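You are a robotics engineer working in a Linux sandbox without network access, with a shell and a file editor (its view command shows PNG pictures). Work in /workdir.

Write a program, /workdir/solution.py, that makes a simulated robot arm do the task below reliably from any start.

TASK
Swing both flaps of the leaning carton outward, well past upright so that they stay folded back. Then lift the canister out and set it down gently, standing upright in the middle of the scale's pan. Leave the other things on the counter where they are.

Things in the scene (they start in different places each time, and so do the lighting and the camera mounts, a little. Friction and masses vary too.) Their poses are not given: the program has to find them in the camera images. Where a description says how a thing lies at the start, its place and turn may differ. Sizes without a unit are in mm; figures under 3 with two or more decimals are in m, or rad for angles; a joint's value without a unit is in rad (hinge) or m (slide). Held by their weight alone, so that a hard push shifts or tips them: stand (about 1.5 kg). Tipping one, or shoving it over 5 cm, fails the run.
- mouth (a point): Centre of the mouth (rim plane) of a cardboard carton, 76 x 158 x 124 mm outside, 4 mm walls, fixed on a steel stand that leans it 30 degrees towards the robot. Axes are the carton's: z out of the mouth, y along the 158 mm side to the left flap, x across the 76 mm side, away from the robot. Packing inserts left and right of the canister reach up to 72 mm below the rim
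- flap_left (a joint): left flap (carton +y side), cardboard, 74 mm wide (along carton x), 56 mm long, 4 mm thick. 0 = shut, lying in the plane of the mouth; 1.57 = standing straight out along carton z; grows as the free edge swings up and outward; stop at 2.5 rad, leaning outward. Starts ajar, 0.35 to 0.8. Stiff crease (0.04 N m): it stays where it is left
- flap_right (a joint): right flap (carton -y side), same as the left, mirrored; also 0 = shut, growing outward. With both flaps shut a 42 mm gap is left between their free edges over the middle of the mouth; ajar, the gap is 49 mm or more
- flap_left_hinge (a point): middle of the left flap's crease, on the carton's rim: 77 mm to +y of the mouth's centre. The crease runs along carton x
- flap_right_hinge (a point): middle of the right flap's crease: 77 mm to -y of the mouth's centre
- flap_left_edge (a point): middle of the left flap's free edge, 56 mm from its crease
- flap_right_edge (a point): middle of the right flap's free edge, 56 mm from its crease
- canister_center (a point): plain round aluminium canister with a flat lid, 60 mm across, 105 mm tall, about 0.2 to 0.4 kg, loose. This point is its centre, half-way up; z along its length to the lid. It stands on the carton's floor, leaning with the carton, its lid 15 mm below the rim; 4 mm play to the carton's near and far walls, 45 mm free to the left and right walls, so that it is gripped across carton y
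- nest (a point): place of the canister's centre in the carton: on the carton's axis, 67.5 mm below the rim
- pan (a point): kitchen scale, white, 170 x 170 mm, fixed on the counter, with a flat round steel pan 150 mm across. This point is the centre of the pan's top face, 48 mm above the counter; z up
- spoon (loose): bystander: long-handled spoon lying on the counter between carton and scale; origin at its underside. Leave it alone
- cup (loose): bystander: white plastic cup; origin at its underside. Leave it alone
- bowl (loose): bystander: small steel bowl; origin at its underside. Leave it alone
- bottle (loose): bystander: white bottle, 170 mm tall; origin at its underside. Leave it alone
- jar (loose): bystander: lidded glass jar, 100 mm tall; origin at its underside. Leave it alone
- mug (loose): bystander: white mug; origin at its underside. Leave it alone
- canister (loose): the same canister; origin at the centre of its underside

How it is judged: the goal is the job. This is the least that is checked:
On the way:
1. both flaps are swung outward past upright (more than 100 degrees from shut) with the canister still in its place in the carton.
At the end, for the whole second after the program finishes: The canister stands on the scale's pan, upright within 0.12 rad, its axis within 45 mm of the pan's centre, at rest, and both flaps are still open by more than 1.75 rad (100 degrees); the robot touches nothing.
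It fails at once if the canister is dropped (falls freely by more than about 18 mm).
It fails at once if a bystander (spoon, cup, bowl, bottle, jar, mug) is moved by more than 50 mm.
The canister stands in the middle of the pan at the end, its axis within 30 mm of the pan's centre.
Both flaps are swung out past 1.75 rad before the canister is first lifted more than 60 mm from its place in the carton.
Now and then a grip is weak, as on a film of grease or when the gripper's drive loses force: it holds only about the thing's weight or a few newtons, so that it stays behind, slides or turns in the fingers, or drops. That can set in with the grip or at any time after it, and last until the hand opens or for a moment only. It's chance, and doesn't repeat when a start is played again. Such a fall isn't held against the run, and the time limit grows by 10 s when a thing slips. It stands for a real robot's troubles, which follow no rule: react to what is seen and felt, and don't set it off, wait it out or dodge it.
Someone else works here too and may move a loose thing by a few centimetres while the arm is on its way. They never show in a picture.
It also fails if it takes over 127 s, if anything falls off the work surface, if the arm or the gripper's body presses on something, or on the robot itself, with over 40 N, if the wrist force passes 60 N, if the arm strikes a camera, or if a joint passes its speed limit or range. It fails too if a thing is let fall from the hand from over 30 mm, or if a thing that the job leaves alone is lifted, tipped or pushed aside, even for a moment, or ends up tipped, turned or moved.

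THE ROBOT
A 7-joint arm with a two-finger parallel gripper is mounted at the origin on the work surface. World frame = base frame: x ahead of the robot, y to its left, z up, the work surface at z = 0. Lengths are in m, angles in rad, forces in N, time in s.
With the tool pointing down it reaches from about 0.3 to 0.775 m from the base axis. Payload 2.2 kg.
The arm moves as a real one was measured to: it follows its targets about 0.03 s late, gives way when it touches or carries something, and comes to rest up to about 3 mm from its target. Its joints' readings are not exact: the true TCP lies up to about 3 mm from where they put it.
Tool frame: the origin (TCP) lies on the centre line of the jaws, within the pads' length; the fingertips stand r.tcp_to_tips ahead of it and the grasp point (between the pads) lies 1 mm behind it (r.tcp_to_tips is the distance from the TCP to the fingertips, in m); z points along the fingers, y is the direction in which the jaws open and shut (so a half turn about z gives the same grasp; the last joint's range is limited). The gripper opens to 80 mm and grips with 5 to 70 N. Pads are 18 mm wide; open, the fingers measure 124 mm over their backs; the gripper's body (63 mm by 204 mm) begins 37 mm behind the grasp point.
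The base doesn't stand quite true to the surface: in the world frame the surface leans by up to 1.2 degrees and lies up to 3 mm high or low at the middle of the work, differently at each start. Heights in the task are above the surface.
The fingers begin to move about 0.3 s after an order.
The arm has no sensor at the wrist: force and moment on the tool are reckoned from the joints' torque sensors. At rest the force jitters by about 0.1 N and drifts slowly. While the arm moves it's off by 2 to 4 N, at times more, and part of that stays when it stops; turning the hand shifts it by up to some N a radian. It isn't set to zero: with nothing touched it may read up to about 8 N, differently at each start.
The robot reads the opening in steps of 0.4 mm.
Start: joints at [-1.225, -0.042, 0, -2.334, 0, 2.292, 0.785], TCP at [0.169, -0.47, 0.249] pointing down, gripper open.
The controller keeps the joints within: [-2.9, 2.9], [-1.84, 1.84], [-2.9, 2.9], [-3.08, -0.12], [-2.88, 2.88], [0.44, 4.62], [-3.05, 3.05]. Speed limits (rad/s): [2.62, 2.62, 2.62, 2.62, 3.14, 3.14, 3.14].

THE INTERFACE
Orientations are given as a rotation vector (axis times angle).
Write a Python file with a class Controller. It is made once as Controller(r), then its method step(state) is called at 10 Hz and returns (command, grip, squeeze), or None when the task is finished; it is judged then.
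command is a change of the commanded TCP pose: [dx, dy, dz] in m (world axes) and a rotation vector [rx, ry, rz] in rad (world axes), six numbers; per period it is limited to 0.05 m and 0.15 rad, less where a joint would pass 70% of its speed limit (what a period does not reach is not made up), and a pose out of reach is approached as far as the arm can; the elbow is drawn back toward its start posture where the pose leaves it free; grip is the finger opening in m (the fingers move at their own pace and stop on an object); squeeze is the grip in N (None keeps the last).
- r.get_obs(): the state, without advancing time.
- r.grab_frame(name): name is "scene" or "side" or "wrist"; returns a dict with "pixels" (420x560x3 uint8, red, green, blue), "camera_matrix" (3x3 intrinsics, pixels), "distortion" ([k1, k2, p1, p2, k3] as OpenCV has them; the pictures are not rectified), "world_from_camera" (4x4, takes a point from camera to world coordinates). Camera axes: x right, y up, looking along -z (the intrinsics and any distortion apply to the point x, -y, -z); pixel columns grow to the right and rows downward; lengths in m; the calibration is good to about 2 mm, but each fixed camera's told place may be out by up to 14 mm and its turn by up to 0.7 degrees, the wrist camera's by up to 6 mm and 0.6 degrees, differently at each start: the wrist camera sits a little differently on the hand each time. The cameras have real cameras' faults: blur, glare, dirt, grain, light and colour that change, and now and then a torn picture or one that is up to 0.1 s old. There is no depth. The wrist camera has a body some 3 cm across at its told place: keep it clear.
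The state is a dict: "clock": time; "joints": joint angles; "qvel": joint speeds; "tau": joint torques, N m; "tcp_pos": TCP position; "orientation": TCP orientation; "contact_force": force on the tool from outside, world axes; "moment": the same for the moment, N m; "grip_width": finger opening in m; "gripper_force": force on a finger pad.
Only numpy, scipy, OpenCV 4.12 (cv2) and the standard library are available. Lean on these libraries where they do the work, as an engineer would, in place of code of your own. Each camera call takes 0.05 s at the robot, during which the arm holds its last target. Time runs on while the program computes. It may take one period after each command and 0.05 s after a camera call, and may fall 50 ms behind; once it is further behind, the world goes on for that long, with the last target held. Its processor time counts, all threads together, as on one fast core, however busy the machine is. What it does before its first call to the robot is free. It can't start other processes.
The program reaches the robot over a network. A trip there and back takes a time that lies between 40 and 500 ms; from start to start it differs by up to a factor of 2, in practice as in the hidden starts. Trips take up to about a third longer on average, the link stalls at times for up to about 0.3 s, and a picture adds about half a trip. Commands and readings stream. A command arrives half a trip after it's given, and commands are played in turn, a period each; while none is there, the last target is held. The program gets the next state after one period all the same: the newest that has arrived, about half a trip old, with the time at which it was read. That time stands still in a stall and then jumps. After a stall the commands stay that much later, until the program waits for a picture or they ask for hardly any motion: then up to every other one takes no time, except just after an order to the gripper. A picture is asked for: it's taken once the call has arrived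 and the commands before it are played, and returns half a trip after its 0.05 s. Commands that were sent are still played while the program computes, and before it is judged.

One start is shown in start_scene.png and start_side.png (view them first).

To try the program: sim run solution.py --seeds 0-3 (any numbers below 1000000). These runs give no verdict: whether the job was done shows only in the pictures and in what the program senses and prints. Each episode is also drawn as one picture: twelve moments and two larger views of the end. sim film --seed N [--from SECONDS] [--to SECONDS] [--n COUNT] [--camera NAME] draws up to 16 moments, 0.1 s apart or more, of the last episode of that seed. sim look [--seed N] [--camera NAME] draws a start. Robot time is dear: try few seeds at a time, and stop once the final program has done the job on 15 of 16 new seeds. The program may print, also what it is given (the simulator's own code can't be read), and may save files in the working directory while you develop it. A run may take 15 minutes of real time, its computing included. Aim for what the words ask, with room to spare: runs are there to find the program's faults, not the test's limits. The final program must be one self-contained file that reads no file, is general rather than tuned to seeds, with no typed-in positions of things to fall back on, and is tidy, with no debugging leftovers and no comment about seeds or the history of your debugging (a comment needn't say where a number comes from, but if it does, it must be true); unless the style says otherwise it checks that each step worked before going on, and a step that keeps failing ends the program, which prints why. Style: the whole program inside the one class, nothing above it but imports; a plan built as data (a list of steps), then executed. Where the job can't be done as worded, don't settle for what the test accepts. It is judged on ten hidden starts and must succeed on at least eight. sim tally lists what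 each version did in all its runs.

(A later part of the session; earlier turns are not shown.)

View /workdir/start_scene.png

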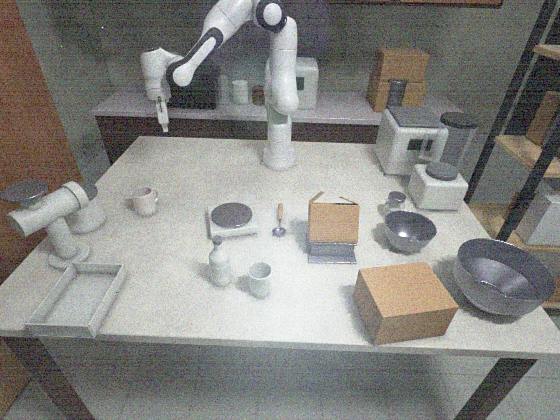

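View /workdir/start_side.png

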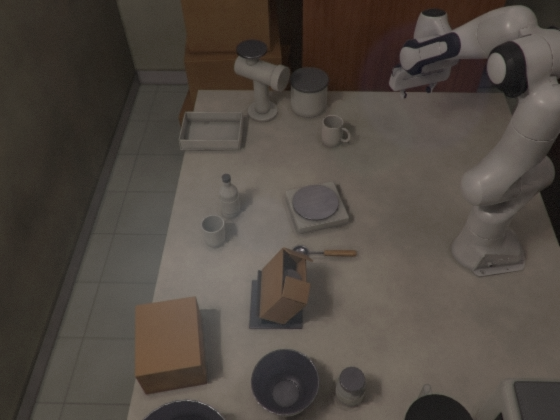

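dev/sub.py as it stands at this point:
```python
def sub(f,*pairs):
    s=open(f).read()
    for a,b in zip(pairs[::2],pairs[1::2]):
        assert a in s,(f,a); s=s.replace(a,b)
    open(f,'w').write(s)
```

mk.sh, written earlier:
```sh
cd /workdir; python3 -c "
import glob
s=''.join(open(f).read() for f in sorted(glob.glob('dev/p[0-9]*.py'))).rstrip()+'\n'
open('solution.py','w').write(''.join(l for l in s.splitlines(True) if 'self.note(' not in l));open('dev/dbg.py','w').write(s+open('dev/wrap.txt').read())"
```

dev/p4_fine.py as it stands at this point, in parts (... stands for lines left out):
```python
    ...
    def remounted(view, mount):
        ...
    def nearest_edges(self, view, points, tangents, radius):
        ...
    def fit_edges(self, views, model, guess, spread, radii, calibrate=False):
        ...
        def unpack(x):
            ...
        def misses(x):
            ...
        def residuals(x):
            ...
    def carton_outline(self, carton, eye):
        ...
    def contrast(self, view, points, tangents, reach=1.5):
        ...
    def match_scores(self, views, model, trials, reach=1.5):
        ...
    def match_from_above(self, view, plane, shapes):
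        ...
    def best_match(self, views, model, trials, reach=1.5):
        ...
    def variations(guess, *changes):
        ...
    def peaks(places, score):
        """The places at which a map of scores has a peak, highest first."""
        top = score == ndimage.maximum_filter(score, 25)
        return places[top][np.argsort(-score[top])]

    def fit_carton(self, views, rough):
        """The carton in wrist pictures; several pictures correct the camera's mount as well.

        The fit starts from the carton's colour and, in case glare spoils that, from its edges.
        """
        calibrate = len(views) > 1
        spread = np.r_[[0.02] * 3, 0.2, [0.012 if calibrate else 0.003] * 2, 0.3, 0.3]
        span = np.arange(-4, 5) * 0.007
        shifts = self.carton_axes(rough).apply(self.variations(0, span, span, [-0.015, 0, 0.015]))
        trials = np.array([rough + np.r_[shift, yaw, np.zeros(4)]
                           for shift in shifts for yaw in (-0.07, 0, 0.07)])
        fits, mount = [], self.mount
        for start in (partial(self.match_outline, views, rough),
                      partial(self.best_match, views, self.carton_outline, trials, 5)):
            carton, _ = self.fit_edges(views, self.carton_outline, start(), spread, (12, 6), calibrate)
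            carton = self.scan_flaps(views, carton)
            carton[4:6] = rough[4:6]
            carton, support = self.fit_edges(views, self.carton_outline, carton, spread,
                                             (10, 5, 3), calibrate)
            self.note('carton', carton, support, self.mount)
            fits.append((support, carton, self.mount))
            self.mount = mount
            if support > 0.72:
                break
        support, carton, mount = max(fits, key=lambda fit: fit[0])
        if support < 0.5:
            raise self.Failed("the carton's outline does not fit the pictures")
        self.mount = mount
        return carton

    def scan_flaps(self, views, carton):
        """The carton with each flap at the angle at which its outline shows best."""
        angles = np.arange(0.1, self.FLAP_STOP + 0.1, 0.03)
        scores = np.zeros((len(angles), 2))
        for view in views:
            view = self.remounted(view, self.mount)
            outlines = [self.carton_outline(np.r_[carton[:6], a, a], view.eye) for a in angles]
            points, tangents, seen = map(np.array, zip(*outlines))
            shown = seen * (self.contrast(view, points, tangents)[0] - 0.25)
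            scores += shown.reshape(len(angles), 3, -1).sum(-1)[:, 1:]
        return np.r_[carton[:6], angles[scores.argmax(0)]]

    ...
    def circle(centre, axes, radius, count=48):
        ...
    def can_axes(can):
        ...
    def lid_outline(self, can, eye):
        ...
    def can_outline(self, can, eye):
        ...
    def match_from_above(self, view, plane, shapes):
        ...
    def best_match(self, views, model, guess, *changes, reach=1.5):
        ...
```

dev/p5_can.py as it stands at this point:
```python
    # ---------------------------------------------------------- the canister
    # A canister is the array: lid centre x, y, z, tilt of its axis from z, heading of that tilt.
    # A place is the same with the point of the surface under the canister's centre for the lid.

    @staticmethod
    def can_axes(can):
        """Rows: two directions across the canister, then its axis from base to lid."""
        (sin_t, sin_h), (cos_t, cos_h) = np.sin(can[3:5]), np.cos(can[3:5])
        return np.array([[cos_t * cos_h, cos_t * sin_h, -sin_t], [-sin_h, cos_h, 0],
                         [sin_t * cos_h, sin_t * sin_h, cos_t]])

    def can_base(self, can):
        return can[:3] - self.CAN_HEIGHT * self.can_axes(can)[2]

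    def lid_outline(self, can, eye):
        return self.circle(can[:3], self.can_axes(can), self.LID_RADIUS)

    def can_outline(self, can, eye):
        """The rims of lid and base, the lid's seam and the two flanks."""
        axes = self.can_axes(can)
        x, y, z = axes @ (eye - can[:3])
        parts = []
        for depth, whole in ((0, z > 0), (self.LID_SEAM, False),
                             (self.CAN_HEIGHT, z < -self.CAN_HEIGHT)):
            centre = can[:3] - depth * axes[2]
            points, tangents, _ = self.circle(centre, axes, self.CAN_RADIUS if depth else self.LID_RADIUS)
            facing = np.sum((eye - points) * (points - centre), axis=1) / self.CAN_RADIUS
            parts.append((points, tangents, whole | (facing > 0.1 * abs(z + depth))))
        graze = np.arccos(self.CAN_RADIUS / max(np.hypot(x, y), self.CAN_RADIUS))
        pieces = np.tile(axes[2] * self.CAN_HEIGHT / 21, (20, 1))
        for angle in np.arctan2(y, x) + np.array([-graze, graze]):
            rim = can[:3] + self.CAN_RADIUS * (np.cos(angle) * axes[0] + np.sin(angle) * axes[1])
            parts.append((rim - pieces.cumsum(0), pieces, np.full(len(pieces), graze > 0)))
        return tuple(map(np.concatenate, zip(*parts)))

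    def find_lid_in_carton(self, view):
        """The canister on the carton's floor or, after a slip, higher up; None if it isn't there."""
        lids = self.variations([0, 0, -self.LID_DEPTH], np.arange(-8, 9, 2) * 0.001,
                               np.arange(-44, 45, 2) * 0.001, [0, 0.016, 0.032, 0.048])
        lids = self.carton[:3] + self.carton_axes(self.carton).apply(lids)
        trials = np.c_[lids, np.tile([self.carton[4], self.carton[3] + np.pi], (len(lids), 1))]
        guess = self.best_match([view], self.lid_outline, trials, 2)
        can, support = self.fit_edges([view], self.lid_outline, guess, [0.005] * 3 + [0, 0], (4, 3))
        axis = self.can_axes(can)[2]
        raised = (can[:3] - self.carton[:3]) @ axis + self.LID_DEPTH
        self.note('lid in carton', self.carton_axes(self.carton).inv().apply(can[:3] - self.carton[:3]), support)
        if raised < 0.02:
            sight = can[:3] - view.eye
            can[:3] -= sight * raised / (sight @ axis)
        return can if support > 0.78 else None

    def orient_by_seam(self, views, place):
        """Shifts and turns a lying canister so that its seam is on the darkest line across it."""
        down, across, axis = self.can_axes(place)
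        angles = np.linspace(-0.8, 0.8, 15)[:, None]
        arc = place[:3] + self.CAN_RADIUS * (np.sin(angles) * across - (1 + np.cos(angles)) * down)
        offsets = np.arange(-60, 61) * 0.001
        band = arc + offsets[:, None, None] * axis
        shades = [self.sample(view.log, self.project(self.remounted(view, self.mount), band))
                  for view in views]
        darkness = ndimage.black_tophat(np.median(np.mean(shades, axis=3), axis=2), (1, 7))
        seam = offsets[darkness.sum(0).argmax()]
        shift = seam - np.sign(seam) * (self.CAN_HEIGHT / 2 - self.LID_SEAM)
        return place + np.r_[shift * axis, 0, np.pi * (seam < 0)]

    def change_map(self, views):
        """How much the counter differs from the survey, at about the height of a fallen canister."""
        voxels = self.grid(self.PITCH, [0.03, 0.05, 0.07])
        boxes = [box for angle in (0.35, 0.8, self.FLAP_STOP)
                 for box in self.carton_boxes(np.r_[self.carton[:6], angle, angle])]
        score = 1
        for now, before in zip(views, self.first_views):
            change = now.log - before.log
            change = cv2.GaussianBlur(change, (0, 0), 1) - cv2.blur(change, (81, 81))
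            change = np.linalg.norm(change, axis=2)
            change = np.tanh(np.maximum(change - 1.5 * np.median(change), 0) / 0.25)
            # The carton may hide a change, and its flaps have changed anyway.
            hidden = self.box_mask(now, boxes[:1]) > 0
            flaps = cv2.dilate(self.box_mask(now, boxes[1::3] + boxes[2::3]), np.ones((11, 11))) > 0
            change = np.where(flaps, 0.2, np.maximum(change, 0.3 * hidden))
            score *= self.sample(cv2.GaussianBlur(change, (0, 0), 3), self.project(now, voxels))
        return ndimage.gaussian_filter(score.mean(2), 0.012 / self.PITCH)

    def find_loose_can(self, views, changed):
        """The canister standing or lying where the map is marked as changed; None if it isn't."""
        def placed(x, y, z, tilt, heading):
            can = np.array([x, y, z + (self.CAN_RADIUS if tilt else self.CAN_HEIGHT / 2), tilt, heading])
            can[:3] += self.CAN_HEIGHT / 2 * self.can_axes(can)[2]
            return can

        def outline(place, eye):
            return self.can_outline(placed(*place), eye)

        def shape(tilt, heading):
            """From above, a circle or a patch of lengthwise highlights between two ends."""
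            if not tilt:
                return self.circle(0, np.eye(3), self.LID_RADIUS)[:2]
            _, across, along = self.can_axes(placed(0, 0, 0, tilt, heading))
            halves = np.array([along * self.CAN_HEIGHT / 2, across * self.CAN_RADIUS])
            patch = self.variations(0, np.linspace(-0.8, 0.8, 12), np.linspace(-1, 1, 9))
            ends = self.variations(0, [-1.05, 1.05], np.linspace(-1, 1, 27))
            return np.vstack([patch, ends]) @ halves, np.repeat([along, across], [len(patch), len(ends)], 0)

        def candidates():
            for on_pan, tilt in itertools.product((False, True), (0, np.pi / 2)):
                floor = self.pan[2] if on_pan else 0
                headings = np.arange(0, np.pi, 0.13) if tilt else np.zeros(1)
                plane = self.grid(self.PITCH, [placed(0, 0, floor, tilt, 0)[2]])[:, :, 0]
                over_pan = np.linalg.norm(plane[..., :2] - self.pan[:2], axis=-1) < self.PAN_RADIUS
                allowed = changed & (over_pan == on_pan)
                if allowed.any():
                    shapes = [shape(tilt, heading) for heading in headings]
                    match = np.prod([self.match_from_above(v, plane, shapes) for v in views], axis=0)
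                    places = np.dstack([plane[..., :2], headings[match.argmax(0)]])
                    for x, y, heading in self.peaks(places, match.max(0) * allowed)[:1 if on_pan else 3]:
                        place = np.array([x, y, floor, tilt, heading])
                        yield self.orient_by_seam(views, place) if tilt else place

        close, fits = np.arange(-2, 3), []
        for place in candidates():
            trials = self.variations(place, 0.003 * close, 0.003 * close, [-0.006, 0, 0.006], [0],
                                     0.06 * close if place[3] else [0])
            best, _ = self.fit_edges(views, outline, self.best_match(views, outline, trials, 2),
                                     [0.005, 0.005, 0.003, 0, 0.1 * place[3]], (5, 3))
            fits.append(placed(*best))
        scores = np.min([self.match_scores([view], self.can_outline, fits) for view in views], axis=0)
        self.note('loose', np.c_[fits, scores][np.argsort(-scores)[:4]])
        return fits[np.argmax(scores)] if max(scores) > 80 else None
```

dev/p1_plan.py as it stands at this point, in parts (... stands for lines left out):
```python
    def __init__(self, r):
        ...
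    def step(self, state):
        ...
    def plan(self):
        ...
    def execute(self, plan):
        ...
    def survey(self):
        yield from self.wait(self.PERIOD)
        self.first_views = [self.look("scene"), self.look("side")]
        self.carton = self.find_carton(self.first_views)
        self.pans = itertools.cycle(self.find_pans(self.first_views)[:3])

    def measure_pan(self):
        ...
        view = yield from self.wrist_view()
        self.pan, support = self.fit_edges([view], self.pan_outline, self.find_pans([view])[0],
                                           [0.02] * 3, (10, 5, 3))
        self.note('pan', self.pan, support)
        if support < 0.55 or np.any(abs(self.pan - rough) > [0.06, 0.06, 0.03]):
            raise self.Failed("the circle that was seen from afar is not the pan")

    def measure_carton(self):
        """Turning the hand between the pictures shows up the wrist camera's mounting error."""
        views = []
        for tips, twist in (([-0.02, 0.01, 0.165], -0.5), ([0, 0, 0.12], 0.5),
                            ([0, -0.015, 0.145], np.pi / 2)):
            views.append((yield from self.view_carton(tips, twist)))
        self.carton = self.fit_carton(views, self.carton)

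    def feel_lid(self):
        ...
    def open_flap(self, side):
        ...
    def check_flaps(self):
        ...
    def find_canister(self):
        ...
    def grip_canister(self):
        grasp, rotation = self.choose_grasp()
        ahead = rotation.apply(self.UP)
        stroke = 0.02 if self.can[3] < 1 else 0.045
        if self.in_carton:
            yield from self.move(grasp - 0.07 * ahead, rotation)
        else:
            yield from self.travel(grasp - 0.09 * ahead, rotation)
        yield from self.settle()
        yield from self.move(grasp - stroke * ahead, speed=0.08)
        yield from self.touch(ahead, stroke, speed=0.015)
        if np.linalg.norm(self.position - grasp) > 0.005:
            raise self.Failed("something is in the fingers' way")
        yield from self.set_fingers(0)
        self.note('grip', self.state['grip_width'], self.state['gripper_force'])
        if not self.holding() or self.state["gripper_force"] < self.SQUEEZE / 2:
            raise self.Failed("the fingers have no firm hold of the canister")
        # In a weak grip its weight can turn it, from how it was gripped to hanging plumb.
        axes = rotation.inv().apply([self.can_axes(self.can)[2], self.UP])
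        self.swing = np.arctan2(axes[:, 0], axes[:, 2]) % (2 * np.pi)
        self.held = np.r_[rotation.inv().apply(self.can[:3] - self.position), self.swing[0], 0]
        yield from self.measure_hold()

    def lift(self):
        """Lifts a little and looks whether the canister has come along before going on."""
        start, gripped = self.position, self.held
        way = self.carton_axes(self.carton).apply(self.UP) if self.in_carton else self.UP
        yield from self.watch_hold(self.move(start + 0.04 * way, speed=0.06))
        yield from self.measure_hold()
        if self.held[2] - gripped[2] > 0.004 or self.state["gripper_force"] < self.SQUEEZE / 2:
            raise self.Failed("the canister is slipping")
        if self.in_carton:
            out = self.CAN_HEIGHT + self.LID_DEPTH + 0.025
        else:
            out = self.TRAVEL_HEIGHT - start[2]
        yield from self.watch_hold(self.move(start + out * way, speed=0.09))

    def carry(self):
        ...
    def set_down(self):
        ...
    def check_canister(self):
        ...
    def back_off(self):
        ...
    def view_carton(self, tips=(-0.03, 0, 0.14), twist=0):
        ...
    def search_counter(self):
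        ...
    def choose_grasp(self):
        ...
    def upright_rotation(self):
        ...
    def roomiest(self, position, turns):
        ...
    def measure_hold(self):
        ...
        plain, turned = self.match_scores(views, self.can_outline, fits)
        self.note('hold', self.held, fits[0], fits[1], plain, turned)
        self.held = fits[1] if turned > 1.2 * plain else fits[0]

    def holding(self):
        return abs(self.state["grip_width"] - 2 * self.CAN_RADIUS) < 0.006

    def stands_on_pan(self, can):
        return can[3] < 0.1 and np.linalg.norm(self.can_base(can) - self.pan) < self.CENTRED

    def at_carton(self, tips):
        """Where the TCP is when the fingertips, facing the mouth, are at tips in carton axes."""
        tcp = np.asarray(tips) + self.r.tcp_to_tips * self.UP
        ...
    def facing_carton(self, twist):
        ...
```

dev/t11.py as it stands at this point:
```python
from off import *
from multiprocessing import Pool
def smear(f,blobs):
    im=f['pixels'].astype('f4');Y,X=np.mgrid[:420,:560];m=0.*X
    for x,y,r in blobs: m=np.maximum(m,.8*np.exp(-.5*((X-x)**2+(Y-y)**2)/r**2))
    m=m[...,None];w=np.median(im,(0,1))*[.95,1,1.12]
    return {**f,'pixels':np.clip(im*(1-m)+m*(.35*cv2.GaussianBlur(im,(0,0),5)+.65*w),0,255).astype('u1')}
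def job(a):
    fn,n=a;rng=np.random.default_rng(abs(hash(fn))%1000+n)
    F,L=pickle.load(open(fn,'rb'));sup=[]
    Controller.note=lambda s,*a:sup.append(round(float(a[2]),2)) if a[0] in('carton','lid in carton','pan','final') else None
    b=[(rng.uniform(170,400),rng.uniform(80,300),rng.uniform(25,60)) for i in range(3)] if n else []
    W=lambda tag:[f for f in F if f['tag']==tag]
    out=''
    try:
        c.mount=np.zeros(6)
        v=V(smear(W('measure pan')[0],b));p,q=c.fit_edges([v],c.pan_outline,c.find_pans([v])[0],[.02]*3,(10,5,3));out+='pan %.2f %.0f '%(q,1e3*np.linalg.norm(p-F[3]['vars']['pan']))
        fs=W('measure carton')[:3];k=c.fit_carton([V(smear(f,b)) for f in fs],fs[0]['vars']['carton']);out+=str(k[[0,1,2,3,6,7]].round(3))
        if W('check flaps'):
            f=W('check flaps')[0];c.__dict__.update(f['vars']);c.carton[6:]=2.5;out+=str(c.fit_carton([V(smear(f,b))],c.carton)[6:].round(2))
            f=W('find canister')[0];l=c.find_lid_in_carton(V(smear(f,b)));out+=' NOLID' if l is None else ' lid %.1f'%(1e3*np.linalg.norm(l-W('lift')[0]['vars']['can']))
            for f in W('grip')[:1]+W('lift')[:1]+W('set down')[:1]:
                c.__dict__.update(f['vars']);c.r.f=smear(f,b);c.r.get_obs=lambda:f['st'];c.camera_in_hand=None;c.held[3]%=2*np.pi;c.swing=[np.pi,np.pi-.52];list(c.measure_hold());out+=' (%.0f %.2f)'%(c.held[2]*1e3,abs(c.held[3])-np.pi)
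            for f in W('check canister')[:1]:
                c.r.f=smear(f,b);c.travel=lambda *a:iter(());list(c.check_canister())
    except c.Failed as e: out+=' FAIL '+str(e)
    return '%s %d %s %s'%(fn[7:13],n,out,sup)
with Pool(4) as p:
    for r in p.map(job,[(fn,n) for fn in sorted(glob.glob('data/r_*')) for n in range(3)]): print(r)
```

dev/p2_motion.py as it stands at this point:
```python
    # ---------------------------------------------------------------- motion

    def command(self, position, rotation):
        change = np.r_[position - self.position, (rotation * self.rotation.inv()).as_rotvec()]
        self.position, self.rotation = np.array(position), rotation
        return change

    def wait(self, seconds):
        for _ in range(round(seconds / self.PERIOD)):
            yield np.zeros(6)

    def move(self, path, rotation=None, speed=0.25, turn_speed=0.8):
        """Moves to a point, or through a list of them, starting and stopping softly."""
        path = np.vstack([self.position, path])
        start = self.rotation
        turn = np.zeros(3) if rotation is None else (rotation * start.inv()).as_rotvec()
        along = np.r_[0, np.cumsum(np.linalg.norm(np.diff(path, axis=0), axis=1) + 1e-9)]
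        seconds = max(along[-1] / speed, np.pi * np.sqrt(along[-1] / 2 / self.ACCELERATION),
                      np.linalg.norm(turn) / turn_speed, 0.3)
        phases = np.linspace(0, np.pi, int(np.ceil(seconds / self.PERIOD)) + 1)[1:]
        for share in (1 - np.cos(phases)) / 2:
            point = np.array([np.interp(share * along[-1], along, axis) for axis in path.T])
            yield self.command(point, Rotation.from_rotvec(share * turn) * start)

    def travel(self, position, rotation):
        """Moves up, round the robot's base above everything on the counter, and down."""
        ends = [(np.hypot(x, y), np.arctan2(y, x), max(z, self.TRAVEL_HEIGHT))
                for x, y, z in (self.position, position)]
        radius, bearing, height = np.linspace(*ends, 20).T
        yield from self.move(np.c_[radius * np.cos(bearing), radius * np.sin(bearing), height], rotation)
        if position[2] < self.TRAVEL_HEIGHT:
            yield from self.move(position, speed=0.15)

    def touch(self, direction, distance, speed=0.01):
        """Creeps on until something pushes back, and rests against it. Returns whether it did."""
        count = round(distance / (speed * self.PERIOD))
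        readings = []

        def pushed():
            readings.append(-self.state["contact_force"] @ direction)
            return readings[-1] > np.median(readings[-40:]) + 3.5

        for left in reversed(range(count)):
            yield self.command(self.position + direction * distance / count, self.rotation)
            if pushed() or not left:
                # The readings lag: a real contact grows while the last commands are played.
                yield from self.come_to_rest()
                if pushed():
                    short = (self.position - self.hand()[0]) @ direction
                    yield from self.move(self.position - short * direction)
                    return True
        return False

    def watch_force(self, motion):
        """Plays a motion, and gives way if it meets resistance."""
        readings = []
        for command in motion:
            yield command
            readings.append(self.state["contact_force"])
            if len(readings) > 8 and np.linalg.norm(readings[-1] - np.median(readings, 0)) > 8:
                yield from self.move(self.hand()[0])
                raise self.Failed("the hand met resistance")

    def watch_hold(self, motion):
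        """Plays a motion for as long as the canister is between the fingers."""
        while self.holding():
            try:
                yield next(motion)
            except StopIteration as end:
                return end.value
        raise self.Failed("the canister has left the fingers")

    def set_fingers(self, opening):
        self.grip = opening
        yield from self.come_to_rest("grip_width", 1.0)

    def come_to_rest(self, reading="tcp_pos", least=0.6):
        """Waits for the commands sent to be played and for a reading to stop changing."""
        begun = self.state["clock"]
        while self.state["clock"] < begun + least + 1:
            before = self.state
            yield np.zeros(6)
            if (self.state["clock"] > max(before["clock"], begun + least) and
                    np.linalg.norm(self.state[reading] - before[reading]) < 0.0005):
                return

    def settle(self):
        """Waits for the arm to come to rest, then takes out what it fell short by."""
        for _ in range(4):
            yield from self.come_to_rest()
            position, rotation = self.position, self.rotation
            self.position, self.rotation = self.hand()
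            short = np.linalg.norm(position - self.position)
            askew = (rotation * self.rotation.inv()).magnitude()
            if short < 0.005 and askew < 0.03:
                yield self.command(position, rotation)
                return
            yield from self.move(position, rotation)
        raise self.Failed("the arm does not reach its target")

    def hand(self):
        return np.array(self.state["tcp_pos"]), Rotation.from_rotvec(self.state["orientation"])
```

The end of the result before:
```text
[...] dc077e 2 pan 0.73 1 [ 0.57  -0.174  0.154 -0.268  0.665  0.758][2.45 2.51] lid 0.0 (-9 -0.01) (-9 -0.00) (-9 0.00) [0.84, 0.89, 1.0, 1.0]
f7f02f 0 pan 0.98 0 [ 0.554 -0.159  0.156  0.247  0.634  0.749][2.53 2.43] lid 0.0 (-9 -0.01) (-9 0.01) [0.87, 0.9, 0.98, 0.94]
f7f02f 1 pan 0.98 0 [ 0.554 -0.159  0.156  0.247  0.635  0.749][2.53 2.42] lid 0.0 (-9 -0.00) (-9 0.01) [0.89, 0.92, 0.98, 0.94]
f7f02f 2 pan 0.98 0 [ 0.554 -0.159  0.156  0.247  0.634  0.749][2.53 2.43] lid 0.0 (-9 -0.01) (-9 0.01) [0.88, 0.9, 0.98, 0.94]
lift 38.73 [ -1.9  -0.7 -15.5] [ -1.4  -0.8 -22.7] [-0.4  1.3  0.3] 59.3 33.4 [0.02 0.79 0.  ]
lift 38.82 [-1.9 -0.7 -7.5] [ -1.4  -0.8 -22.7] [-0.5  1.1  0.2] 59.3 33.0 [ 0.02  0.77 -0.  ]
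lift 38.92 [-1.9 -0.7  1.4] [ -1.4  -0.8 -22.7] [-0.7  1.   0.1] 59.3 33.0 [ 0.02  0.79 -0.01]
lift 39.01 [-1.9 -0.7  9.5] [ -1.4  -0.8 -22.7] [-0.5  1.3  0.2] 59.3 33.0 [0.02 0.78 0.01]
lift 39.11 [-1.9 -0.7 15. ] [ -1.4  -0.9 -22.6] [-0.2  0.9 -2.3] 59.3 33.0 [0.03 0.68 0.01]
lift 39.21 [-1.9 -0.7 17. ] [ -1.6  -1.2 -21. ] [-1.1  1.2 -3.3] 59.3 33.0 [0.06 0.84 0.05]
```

```bash
cd /workdir; python3 - <<'E'
import sys;sys.path.insert(0,'dev')
from sub import sub
s=open('dev/p4_fine.py').read()
a=s.index("        span = np.arange(-4, 5) * 0.007");b=s.index("        fits, mount = []")
s=s[:a]+s[b:]
open('dev/p4_fine.py','w').write(s)
sub('dev/p4_fine.py',"""(partial(self.match_outline, views, rough),
                      partial(self.best_match, views, self.carton_outline, trials, 5)):
            carton, _ = self.fit_edges(views, self.carton_outline, start(), spread, (12, 6), calibrate)
""","""(self.match_outline, self.centre_on_lid):
            carton, _ = self.fit_edges(views, self.carton_outline, start(views, rough), spread,
                                       (12, 6), calibrate)
""","from its edges.","from the lid.",
"    def scan_flaps(",'''    def centre_on_lid(self, views, carton):
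        """Shifts the carton onto the circle of the canister's lid, then turns it and its flaps."""
        axes, span = self.carton_axes(carton), np.arange(-10, 11) * 0.004
        trials = self.lids_in(carton, span, span, np.arange(-3, 4) * 0.01)
        lid = self.best_match(views, self.lid_outline, trials, 3)[:3]
        carton = np.r_[lid + axes.apply([0, 0, self.LID_DEPTH]), carton[3:]]
        flap = (-0.2, -0.1, 0, 0.1, 0.2)
        trials = self.variations(carton, [0], [0], [0], np.arange(-4, 5) * 0.04, [0], [0], flap, flap)
        return self.best_match(views, self.carton_outline, trials, 5)

    def scan_flaps(''',
"""            shown = seen * (self.contrast(view, points, tangents)[0] - 0.25)
            scores += shown.reshape(len(angles), 3, -1).sum(-1)[:, 1:]
""","""            contrast, length = self.contrast(view, points, tangents)
            shown = seen * length * (contrast - 0.25)
            scores += shown.reshape(len(angles), 3, -1).sum(-1)[:, 1:]
        # The outline of a flap that is nearly shut borrows edges from the rim.
        scores *= np.interp(angles, [0.1, 0.6], [0.6, 1])[:, None]
        self.note('scan', scores[angles < 1].max(0) / scores[angles > 1].max(0))
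""")
s=open('dev/p5_can.py').read()
a=s.index("    def find_lid_in_carton");b=s.index("        guess = self.best_match([view], self.lid_outline")
s=s[:a]+'''    def lids_in(self, carton, *shifts):
        """Canisters leaning with the carton, for all combinations of shifts along its axes."""
        lids = self.carton_axes(carton).apply(self.variations([0, 0, -self.LID_DEPTH], *shifts))
        return np.c_[carton[:3] + lids, np.tile([carton[4], carton[3] + np.pi], (len(lids), 1))]

    def find_lid_in_carton(self, view):
        """The canister on the carton's floor or, after a slip, higher up; None if it isn't there."""
        trials = self.lids_in(self.carton, np.arange(-4, 5) * 0.002, np.arange(-22, 23) * 0.002,
                              np.arange(4) * 0.016)
'''+s[b:]
open('dev/p5_can.py','w').write(s.replace("max(scores) > 80","max(scores) > 100"))
sub('dev/p1_plan.py','not self.holding() or self.state["gripper_force"] < self.SQUEEZE / 2','not self.holding_firmly()','self.state["gripper_force"] < self.SQUEEZE / 2','not self.holding_firmly()',
"    def stands_on_pan(",'''    def holding_firmly(self):
        return self.holding() and self.state["gripper_force"] > 0.8 * self.SQUEEZE

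    def stands_on_pan(''')
sub('dev/t11.py',"else None","else sup.append(a[1].round(1).tolist()) if a[0]=='scan' and n==0 else None","range(3)]): print","range(4)]): print")
E
sh dev/mk.sh; OMP_NUM_THREADS=1 python3 dev/t11.py
```

```text
0453c7 0 pan 0.83 0 [ 0.651 -0.139  0.151  0.177  0.561  0.481][2.54 2.42] lid 0.0 (-6 -0.01) (-6 -0.01) (-6 0.01) [[3.7, 2.9], 0.83, [0.4, 0.4], 0.91, 1.0, 1.0]
0453c7 1 pan 0.81 0 [ 0.651 -0.139  0.152  0.177  0.559  0.481][2.54 2.42] lid 0.0 (-6 -0.01) (-6 -0.00) (-6 0.00) [0.82, 0.98, 0.96, 1.0]
0453c7 2 pan 0.88 1 [ 0.651 -0.139  0.152  0.177  0.564  0.48 ][2.54 2.42] lid 0.0 (-6 -0.01) (-6 -0.01) (-6 0.00) [0.84, 0.99, 0.98, 0.88]
0453c7 3 pan 0.83 4 [ 0.651 -0.139  0.152  0.177  0.561  0.48 ][2.54 2.42] lid 0.0 (-6 -0.01) (-6 -0.01) (-6 0.00) [0.81, 0.97, 1.0, 0.98]
0c0aca 0 pan 0.94 0 [ 0.627 -0.112  0.161 -0.396  0.764  0.822] [[3.4, 5.3], 0.89]
0c0aca 1 pan 0.92 0 [ 0.627 -0.112  0.161 -0.396  0.764  0.821] [0.12, 0.86]
0c0aca 2 pan 0.92 0 [ 0.627 -0.112  0.161 -0.396  0.764  0.821] [0.21, 0.88]
0c0aca 3 pan 0.90 1 [ 0.627 -0.112  0.161 -0.396  0.764  0.821] [0.15, 0.86]
197b6c 0 pan 0.92 0 [ 0.515  0.11   0.156 -0.222  0.792  0.463][2.44 2.55] lid 0.0 (-11 -0.01) (-11 0.01) [[2.4, 4.0], 0.81, [0.4, 0.4], 0.88, 1.0, 0.96]
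197b6c 1 pan 0.81 0 [ 0.515  0.11   0.156 -0.222  0.791  0.463][2.43 2.55] lid 0.0 (-11 -0.02) (-12 0.01) [0.82, 0.89, 1.0, 0.94]
197b6c 2 pan 0.88 1 [ 0.515  0.11   0.156 -0.222  0.791  0.463][2.44 2.55] lid 0.0 (-11 -0.02) (-11 0.01) [0.82, 0.88, 1.0, 0.98]
197b6c 3 pan 0.90 0 [ 0.515  0.11   0.156 -0.222  0.791  0.463][2.44 2.55] lid 0.1 (-11 -0.02) (-11 0.00) [0.83, 0.86, 1.0, 0.94]
2198bd 0 pan 0.79 0 [ 0.442 -0.107  0.163  0.255  0.696  0.814][2.53 2.47] lid 0.0 (-11 -0.02) [[2.8, 4.3], 0.78, [0.6, 0.4], 0.9, 1.0]
2198bd 1 pan 0.75 0 [ 0.442 -0.107  0.163  0.254  0.696  0.814][2.54 2.47] lid 0.0 (-11 -0.02) [0.78, 0.9, 1.0]
2198bd 2 pan 0.75 1 [ 0.442 -0.107  0.163  0.255  0.697  0.814][2.54 2.47] lid 0.0 (-11 -0.02) [0.78, 0.9, 1.0]
2198bd 3 pan 0.73 0 [ 0.442 -0.107  0.163  0.255  0.697  0.814][2.54 2.47] lid 0.0 (-11 -0.01) [0.78, 0.9, 1.0]
219a3d 0 pan 1.00 0 [ 0.524  0.132  0.159 -0.398  0.592  0.527][2.49 2.52] lid 0.0 (-13 -0.00) (-13 -0.01) (-16 -0.01) [[3.0, 4.4], 0.88, [0.4, 0.4], 0.8, 1.0, 1.0]
219a3d 1 pan 1.00 0 [ 0.524  0.132  0.159 -0.399  0.591  0.529][2.49 2.52] lid 0.0 (-13 -0.00) (-13 -0.01) (-17 -0.01) [0.87, 0.81, 1.0, 1.0]
219a3d 2 pan 0.96 0 [ 0.524  0.132  0.159 -0.399  0.591  0.529][2.5  2.52] lid 0.0 (-13 -0.00) (-13 -0.01) (-17 -0.01) [0.87, 0.81, 1.0, 1.0]
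219a3d 3 pan 0.98 0 [ 0.524  0.132  0.159 -0.399  0.591  0.528][2.49 2.52] lid 0.0 (-13 -0.00) (-13 -0.01) (-17 -0.01) [0.89, 0.8, 1.0, 1.0]
35c7b9 0 pan 0.88 0 [ 0.588 -0.254  0.158  0.286  0.716  0.617][2.44 2.49] lid 0.0 (-9 -0.00) (-9 -0.00) (-16 0.78) [[2.3, 4.3], 0.84, [0.6, 0.3], 0.92, 0.98, 1.0]
35c7b9 1 pan 0.79 0 [ 0.588 -0.254  0.158  0.285  0.716  0.617][2.43 2.5 ] lid 0.1 (-9 -0.03) (-9 -0.01) (-16 0.74) [0.84, 0.92, 0.98, 1.0]
35c7b9 2 pan 0.83 0 [ 0.588 -0.254  0.158  0.286  0.716  0.617][2.43 2.5 ] lid 0.0 (-6 -0.35) (-9 -0.00) (-16 0.74) [0.84, 0.87, 0.98, 0.98]
35c7b9 3 pan 0.83 0 [ 0.588 -0.254  0.158  0.286  0.716  0.617][2.43 2.5 ] lid 0.0 (-9 -0.01) (-9 -0.00) (-15 0.79) [0.84, 0.92, 0.98, 1.0]
3916e3 0 pan 0.94 0 [ 0.627 -0.113  0.161 -0.399  0.78   0.812][2.49 2.48] lid 0.0 (-13 -0.02) FAIL the canister has left the fingers [[1.3, 1.1], 0.16, [2.8, 22.6], 0.83, [0.4, 0.4], 0.8, 1.0]
3916e3 1 pan 0.92 0 [ 0.627 -0.113  0.161 -0.399  0.779  0.813][2.49 2.48] lid 0.0 (-13 -0.01) FAIL the canister has left the fingers [0.31, 0.79, 0.8, 1.0]
3916e3 2 pan 0.21 97 [ 0.627 -0.113  0.161 -0.399  0.779  0.812][2.49 2.48] lid 0.0 (-13 -0.02) FAIL the canister has left the fingers [0.1, 0.81, 0.8, 1.0]
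3916e3 3 pan 0.94 0 [ 0.627 -0.113  0.161 -0.399  0.78   0.813][2.49 2.48] lid 0.0 (-13 -0.02) FAIL the canister has left the fingers [0.13, 0.81, 0.8, 1.0]
392e79 0 pan 0.98 0 [ 0.484  0.133  0.161 -0.019  0.819  0.767][2.5  2.49] lid 0.0 (-11 -0.02) [[3.4, 2.9], 0.81, [0.4, 0.5], 0.87, 1.0]
392e79 1 pan 0.98 1 [ 0.484  0.134  0.161 -0.02   0.817  0.768][2.5  2.49] lid 0.0 (-11 -0.02) [0.81, 0.86, 1.0]
392e79 2 pan 0.94 0 [ 0.484  0.134  0.161 -0.019  0.818  0.767][2.5  2.49] lid 0.0 (-11 -0.02) [0.61, 0.77, 0.86, 1.0]
392e79 3 pan 0.94 0 [ 0.484  0.133  0.161 -0.019  0.819  0.766][2.5  2.48] lid 0.0 (-11 -0.02) [0.82, 0.85, 1.0]
5195fb 0 pan 0.71 0 [ 0.571 -0.178  0.16   0.044  0.509  0.631][2.49 2.5 ] lid 0.0 (-12 -0.00) (-12 -0.00) [[2.4, 4.5], 0.88, [0.4, 0.4], 0.9, 1.0, 0.96]
5195fb 1 pan 0.83 3 [ 0.571 -0.178  0.161  0.043  0.508  0.632][2.48 2.51] lid 0.0 (-12 -0.00) (-12 -0.00) [0.89, 0.89, 1.0, 0.96]
5195fb 2 pan 0.79 4 [ 0.571 -0.178  0.16   0.043  0.509  0.631][2.48 2.51] lid 0.0 (-12 -0.00) (-12 0.00) [0.88, 0.89, 1.0, 0.96]
5195fb 3 pan 0.81 7 [ 0.571 -0.178  0.161  0.043  0.509  0.631][2.49 2.5 ] lid 0.1 (-12 -0.00) (-12 -0.00) [0.9, 0.9, 0.98, 0.94]
586fcd 0 pan 0.92 0 [ 0.581  0.183  0.156 -0.022  0.513  0.762][2.5  2.48] lid 0.0 (-9 -0.01) (-9 -0.01) (-8 0.00) [[2.8, 2.7], 0.86, [0.3, 0.5], 0.88, 0.96, 1.0]
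586fcd 1 pan 0.88 1 [ 0.581  0.183  0.156 -0.022  0.513  0.761][2.49 2.48] lid 0.0 (-9 -0.01) (-9 -0.01) (-8 0.00) [0.88, 0.9, 0.96, 1.0]
586fcd 2 pan 0.92 0 [ 0.581  0.183  0.156 -0.022  0.513  0.761][2.5  2.48] lid 0.0 (-9 -0.01) (-9 -0.01) (-8 0.00) [0.88, 0.88, 0.96, 0.98]
586fcd 3 pan 0.96 0 [ 0.581  0.183  0.156 -0.021  0.515  0.762][2.49 2.48] lid 0.0 (-9 -0.01) (-9 -0.01) (-8 0.00) [0.82, 0.89, 0.96, 0.98]
5d25ac 0 pan 0.77 0 [ 0.432 -0.258  0.147  0.184  0.441  0.745][2.57 2.44] lid 0.0 (-7 -0.00) (-6 -0.02) (-3 -0.16) FAIL the canister is not seen standing in the middle of the pan [[4.0, 3.3], 0.88, [0.3, 0.4], 0.93, 0.96, 0.44, 0.44]
5d25ac 1 pan 0.69 0 [ 0.432 -0.258  0.147  0.184  0.439  0.745][2.56 2.46] lid 0.1 (-7 -0.01) (-6 -0.02) (-3 -0.16) FAIL the canister is not seen standing in the middle of the pan [0.89, 0.86, 1.0, 0.42, 0.42]
5d25ac 2 pan 0.65 0 [ 0.432 -0.258  0.147  0.184  0.44   0.746][2.57 2.44] lid 0.0 (-7 -0.02) (-6 -0.02) (5 0.00) FAIL the canister is not seen standing in the middle of the pan [0.89, 0.93, 0.96, 0.29, 0.29]
5d25ac 3 pan 0.71 1 [ 0.432 -0.258  0.147  0.183  0.45   0.743][2.56 2.44] lid 0.0 (-7 -0.02) (-6 -0.02) (5 0.04) FAIL the canister is not seen standing in the middle of the pan [0.88, 0.94, 1.0, 0.29, 0.29]
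802486 0 pan 0.88 0 [ 0.588 -0.254  0.158  0.286  0.716  0.618][2.45 2.49] lid 0.0 (-9 -0.01) (-9 0.01) [[2.6, 4.3], 0.81, [0.5, 0.3], 0.87, 0.98, 1.0]
802486 1 pan 0.85 0 [ 0.588 -0.254  0.158  0.286  0.716  0.617][2.44 2.49] lid 0.0 (-9 -0.01) (-9 0.01) [0.82, 0.87, 0.98, 0.94]
802486 2 pan 0.81 0 [ 0.588 -0.254  0.158  0.286  0.715  0.618][2.44 2.49] lid 0.1 (-9 -0.00) (-9 0.01) [0.81, 0.86, 0.98, 0.98]
802486 3 pan 0.85 0 [ 0.588 -0.254  0.158  0.286  0.716  0.617][2.44 2.49] lid 0.0 (-9 -0.00) (-9 0.02) [0.81, 0.87, 0.98, 1.0]
ba8cc2 0 pan 0.96 0 [ 0.48  -0.307  0.16  -0.382  0.428  0.459][2.42 2.5 ] lid 0.0 (-11 -0.00) (-11 -0.01) (-11 0.00) [[2.5, 4.7], 0.84, [0.3, 0.5], 0.81, 1.0, 1.0]
ba8cc2 1 pan 0.96 0 [ 0.48  -0.307  0.16  -0.382  0.429  0.459][2.41 2.5 ] lid 0.0 (-11 -0.00) (-11 -0.01) (-11 0.00) [0.84, 0.82, 1.0, 1.0]
ba8cc2 2 pan 0.90 0 [ 0.48  -0.307  0.16  -0.382  0.429  0.459][2.42 2.5 ] lid 0.0 (-11 -0.02) (-11 -0.01) (-11 0.00) [0.83, 0.86, 1.0, 1.0]
ba8cc2 3 pan 0.92 0 [ 0.48  -0.307  0.16  -0.382  0.429  0.459][2.4 2.5] lid 0.0 (-11 -0.01) (-11 -0.00) (-11 0.00) [0.83, 0.83, 1.0, 1.0]
dc077e 0 pan 0.77 0 [ 0.57  -0.174  0.154 -0.268  0.665  0.757][2.47 2.51] lid 0.0 (-9 -0.02) (-9 -0.01) (-9 0.00) [[2.1, 5.5], 0.84, [0.5, 0.4], 0.89, 1.0, 1.0]
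dc077e 1 pan 0.77 0 [ 0.57  -0.174  0.154 -0.268  0.664  0.758][2.46 2.51] lid 0.0 (-9 -0.02) (-9 -0.01) (-9 0.00) [0.85, 0.89, 1.0, 1.0]
dc077e 2 pan 0.77 3 [ 0.57  -0.174  0.153 -0.269  0.664  0.757][2.45 2.51] lid 0.1 (-9 -0.01) (-9 -0.01) (-9 0.00) [0.84, 0.89, 1.0, 1.0]
dc077e 3 pan 0.77 3 [ 0.57  -0.174  0.153 -0.268  0.665  0.757][2.45 2.51] lid 0.0 (-9 -0.01) (-9 -0.01) (-9 0.00) [0.84, 0.89, 1.0, 1.0]
f7f02f 0 pan 0.98 0 [ 0.554 -0.159  0.156  0.247  0.634  0.749][2.53 2.43] lid 0.0 (-9 -0.01) (-9 0.01) [[4.2, 2.9], 0.87, [0.4, 0.4], 0.9, 0.98, 0.94]
f7f02f 1 pan 0.92 0 [ 0.554 -0.159  0.156  0.247  0.634  0.749][2.53 2.43] lid 0.0 (-9 -0.01) (-9 0.01) [0.85, 0.9, 0.98, 0.9]
f7f02f 2 pan 0.98 0 [ 0.554 -0.159  0.156  0.247  0.634  0.749][2.53 2.42] lid 0.1 (-9 -0.01) (-9 0.01) [0.9, 0.9, 1.0, 0.94]
f7f02f 3 pan 0.98 0 [ 0.554 -0.159  0.156  0.248  0.634  0.749][2.53 2.43] lid 0.0 (-9 -0.00) (-9 0.01) [0.86, 0.89, 0.98, 0.9]
```

```bash
cd /workdir; python3 - <<'E'
import sys;sys.path.insert(0,'dev')
from sub import sub
s=open('dev/p1_plan.py').read()
a=s.index("        self.pans = itertools.cycle");b=s.index("    def measure_carton")
s=s[:a]+'''        self.pans = itertools.cycle(itertools.product(self.find_pans(self.first_views)[:2], (0, 0.06)))

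    def measure_pan(self):
        """Each try looks at one of the survey's two likeliest pans from one of two places."""
        rough, aside = next(self.pans)
        yield from self.travel(rough + [0, -aside * np.sign(rough[1]), 0.25], self.DOWN)
        view = yield from self.wrist_view()
        fits = [self.fit_edges([view], self.pan_outline, centre, [0.02] * 3, (10, 5, 3))
                for centre in self.find_pans([view])[:3]]
        self.pan, support = max(fits, key=lambda fit: fit[1])
        self.note('pan', self.pan, support)
        if support < 0.5 or np.any(abs(self.pan - rough) > [0.06, 0.06, 0.03]):
            raise self.Failed("the circle that was seen from afar is not the pan")

'''+s[b:]
a=s.index("        # In a weak grip its weight");b=s.index("    def lift(")
s=s[:a]+'''        axes = rotation.inv().apply([self.can_axes(self.can)[2], self.UP])
        gripped, plumb = np.arctan2(axes[:, 0], axes[:, 2]) % (2 * np.pi)
        self.held = np.r_[rotation.inv().apply(self.can[:3] - self.position), gripped, 0]
        self.swing = gripped, gripped
        yield from self.measure_hold()
        # Once it is lifted, its weight can turn it in a weak grip until it hangs plumb.
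        self.swing = gripped, plumb

'''+s[b:]
open('dev/p1_plan.py','w').write(s)
sub('dev/p2_motion.py',"distance, speed=0.01)","distance, speed=0.008)")
E
cat > dev/jm.py <<'E'
import pickle,glob,numpy as np,os,sys
lim=np.array([2.62]*4+[3.14]*3)
lo=np.array([-2.9,-1.84,-2.9,-3.08,-2.88,.44,-3.05]);hi=np.array([2.9,1.84,2.9,-.12,2.88,4.62,3.05])
for fn in sorted(glob.glob('data/r_*'),key=os.path.getmtime)[-int(sys.argv[1]):]:
    F,L=pickle.load(open(fn,'rb'));v=np.array([abs(l[1]['qvel'])/lim for l in L]);i,j=np.unravel_index(v.argmax(),v.shape)
    q=np.array([l[1]['joints'] for l in L]);m=np.minimum(q-lo,hi-q);a,b=np.unravel_index(m.argmin(),m.shape)
    print(fn,v.max().round(2),j+1,L[i][0],round(L[i][1]['clock'],1),L[i][1]['joints'].round(1),'| margin',m.min().round(2),b+1,L[a][0], '| minF',min([l[1]['gripper_force'] for l in L if l[0] in('lift','carry')] or [0]).__round__(1))
E
sh dev/mk.sh
inj(){ (cat dev/dbg.py; echo "TAG,A,B,ORDER=$1"; cat dev/inj.txt) > dev/inj.py; }
inj "'lift',22,45,(0,5)"; sim run dev/inj.py --seeds 24 | cut -c1-190 | grep -v scan;  sim run dev/dbg.py --seeds 16,25,26 | cut -c1-190| grep -v scan; python3 dev/jm.py 4
```

```text
seed 24: ran (60.22 s, 2.0 s of it while the program computed)
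  peaks (forces smoothed over 0.04 s; joint_speed as a share of its limit): {'wrist_N': 11.18, 'joint_speed': 0.45}
  printed:
    data/r_c67d1c.pkl
    5.6 pan [0.6825 0.1063 0.0532] 0.8125
    13.2 carton [ 0.4318 -0.2581  0.1473  0.1843  0.5321  0.0043  0.4563  0.7403] 0.9043 [ 0.0034  0.0041  0.0013 -0.0019  0.0038 -0.0006]
    18.9 lid True -0.0014
    34.3 carton [ 0.4337 -0.2587  0.1441  0.1937  0.5356  0.0056  2.5508  2.4356] 0.9286 [ 0.0034  0.0041  0.0013 -0.0019  0.0038 -0.0006]
    34.3 flaps [2.5508 2.4356] [-0.0001 -0.001  -0.0023]
    35.6 lid in carton [-0.0037  0.0001 -0.0175] 0.9792
    41.3 grip 0.0593 59.9841
    42.2 hold [ 0.     -0.     -0.008   3.1416  0.    ] [-0.0015  0.     -0.0056  3.1196  0.    ] [-0.0015  0.     -0.0056  3.1196  0.    ] 219.4721 219.4721
    44.0 hold [-0.0015  0.     -0.0056  3.1196  0.    ] [-0.0013 -0.0001 -0.0052  3.118   0.    ] [-0.0014 -0.0003 -0.0046  3.1341  0.    ] 346.2217 356.3626
    45.5 room [0.035 0.035 0.035 0.035 0.035 0.035 0.035]
    50.2 hold [-0.0013 -0.0001 -0.0052  3.118   0.    ] [-0.0034 -0.      0.0057  3.1396  0.    ] [-0.0021  0.0003 -0.0024  2.897   0.    ] 120.2991 247.0922
    55.0 down [ 0.      0.     -0.0034]
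    58.7 final [-0.0011  0.0009 -0.0084] 0.9792
    58.7 s: the canister stands in the middle of the pan.
seed 24 drawn, picture: /workdir/pics/film_41_24.png
1 run
seed 16: ran (60.43 s, 1.94 s of it while the program computed)
  peaks (forces smoothed over 0.04 s; joint_speed as a share of its limit): {'wrist_N': 19.46, 'joint_speed': 0.7}
  printed:
    data/r_beac02.pkl
    5.9 pan [0.6154 0.2556 0.0633] 0.7917
    13.2 carton [ 0.4431 -0.1071  0.1627  0.2502  0.5122 -0.0109  0.7068  0.8092] 0.8068 [ 0.0002 -0.0017 -0.0008  0.0053 -0.0019 -0.0037]
    19.5 lid True -0.0087
    34.1 carton [ 0.4487 -0.1081  0.1587  0.2657  0.5157 -0.0114  2.5177  2.4348] 0.8155 [ 0.0002 -0.0017 -0.0008  0.0053 -0.0019 -0.0037]
    34.1 flaps [2.5177 2.4348] [ 0.0025 -0.0023  0.0026]
    35.4 lid in carton [-0.0014 -0.0023 -0.0147] 0.9792
    41.2 grip 0.0593 59.9987
    42.0 hold [ 0.      0.0001 -0.008   3.1416  0.    ] [-0.0008 -0.0002 -0.0106  3.1325  0.    ] [-0.0008 -0.0002 -0.0106  3.1325  0.    ] 319.4995 319.4995
    43.6 hold [-0.0008 -0.0002 -0.0106  3.1325  0.    ] [-0.0008 -0.0003 -0.0105  3.1262  0.    ] [-0.0009 -0.0003 -0.0104  3.1286  0.    ] 535.841 535.2979
    45.2 room [0.035 0.035 0.035 0.035 0.035 0.035 0.035]
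    49.8 hold [-0.0008 -0.0003 -0.0105  3.1262  0.    ] [-0.0013 -0.0004 -0.0099  3.1376  0.    ] [-0.0013 -0.0004 -0.0099  3.1372  0.    ] 523.9671 521.7763
    55.3 down [ 0.      0.     -0.0122]
    58.9 final [ 0.0017  0.0012 -0.0138] 1.0
    58.9 s: the canister stands in the middle of the pan.
seed 25: ran (62.6 s, 1.97 s of it while the program computed)
  peaks (forces smoothed over 0.04 s; joint_speed as a share of its limit): {'wrist_N': 11.05, 'joint_speed': 0.68}
  printed:
    data/r_0bc647.pkl
    4.6 pan [ 0.5687 -0.2893  0.055 ] 0.9167
    12.8 carton [ 0.5937  0.1358  0.1542 -0.4311  0.5086 -0.0143  0.7289  0.5128] 0.8298 [ 0.0029 -0.0007 -0.0003  0.0051  0.0044  0.0044]
    18.9 lid True -0.0047
    35.0 carton [ 0.5975  0.1359  0.1515 -0.4421  0.5094 -0.0153  2.4341  2.5254] 0.8643 [ 0.0029 -0.0007 -0.0003  0.0051  0.0044  0.0044]
    35.0 flaps [2.4341 2.5254] [0.0016 0.0017 0.0008]
    36.6 lid in carton [-0.0019  0.001  -0.0157] 1.0
    42.6 grip 0.0593 59.9994
    43.9 hold [ 0.      0.0001 -0.008   3.1416  0.    ] [-0.0024  0.0004 -0.0079  3.128   0.    ] [-0.0024  0.0004 -0.0079  3.128   0.    ] 264.1277 264.1277
    45.8 hold [-0.0024  0.0004 -0.0079  3.128   0.    ] [-0.0021  0.0004 -0.0079  3.1308  0.    ] [-0.0021  0.0004 -0.008   3.1295  0.    ] 518.9646 520.8211
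    47.2 room [0.035 0.035 0.035 0.035 0.035 0.035 0.035]
    52.0 hold [-0.0021  0.0004 -0.0079  3.1308  0.    ] [-0.0024  0.0004 -0.0077  3.138   0.    ] [-0.0024  0.0004 -0.0078  3.1378  0.    ] 354.2327 358.3536
    56.8 down [ 0.      0.     -0.0045]
    61.0 final [ 0.0034 -0.001  -0.007 ] 1.0
    61.0 s: the canister stands in the middle of the pan.
seed 26: ran (62.67 s, 2.08 s of it while the program computed)
  peaks (forces smoothed over 0.04 s; joint_speed as a share of its limit): {'wrist_N': 10.34, 'joint_speed': 0.77}
  printed:
    data/r_4a5080.pkl
    4.3 pan [ 0.5671 -0.1273  0.0521] 0.7083
    11.2 carton [ 0.4826  0.2217  0.1524  0.4246  0.518  -0.0103  0.6181  0.4798] 0.8989 [ 0.0006 -0.0032 -0.0012  0.0044  0.0002 -0.0032]
    17.4 lid True -0.0049
    35.3 carton [ 0.4855  0.2224  0.15    0.424   0.5184 -0.0097  2.4704  2.4765] 0.8333 [ 0.0006 -0.0032 -0.0012  0.0044  0.0002 -0.0032]
    35.3 flaps [2.4704 2.4765] [ 0.0013 -0.0005  0.0014]
    36.7 lid in carton [-0.0037 -0.0004 -0.0196] 1.0
    43.8 grip 0.0593 59.9837
    44.6 hold [ 0.      0.0001 -0.008   3.1416  0.    ] [-0.0005  0.0006 -0.01    3.1162  0.    ] [-0.0005  0.0006 -0.01    3.1162  0.    ] 279.1934 279.1934
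    46.2 hold [-0.0005  0.0006 -0.01    3.1162  0.    ] [-0.0002  0.0005 -0.0099  3.108   0.    ] [-0.0001  0.0006 -0.0101  3.1003  0.    ] 341.0397 323.5767
    47.7 room [0.035 0.035 0.035 0.035 0.035 0.035 0.035]
    52.9 hold [-0.0002  0.0005 -0.0099  3.108   0.    ] [-0.001   0.     -0.01    3.1393  0.    ] [-0.0015  0.0002 -0.0097  3.1472  0.    ] 429.1073 453.2154
    57.4 down [ 0.      0.     -0.0034]
    61.2 final [ 0.0028  0.0015 -0.0047] 0.7708
    61.2 s: the canister stands in the middle of the pan.
seed 16 drawn, picture: /workdir/pics/film_44_16.png
seed 25 drawn, picture: /workdir/pics/film_44_25.png
seed 26 drawn, picture: /workdir/pics/film_44_26.png
3 run
data/r_c67d1c.pkl 0.45 4 measure carton 6.7 [-0.2  0.1  0.2 -2.1  0.   2.3  0.8] | margin 0.3 4 open left flap | minF 5.0
data/r_beac02.pkl 0.69 1 feel lid 16.5 [ 0.8 -0.3 -1.  -2.8  0.4  3.2 -1.8] | margin 0.08 4 open left flap | minF 60.0
data/r_0bc647.pkl 0.67 7 measure carton 6.5 [-0.4 -0.2  0.5 -2.5 -0.1  2.7  1.7] | margin 0.39 7 measure carton | minF 60.0
data/r_4a5080.pkl 0.76 1 open right flap 30.8 [-0.7 -0.   1.  -2.7 -0.4  3.2 -0.4] | margin 0.24 4 grip | minF 60.0
```

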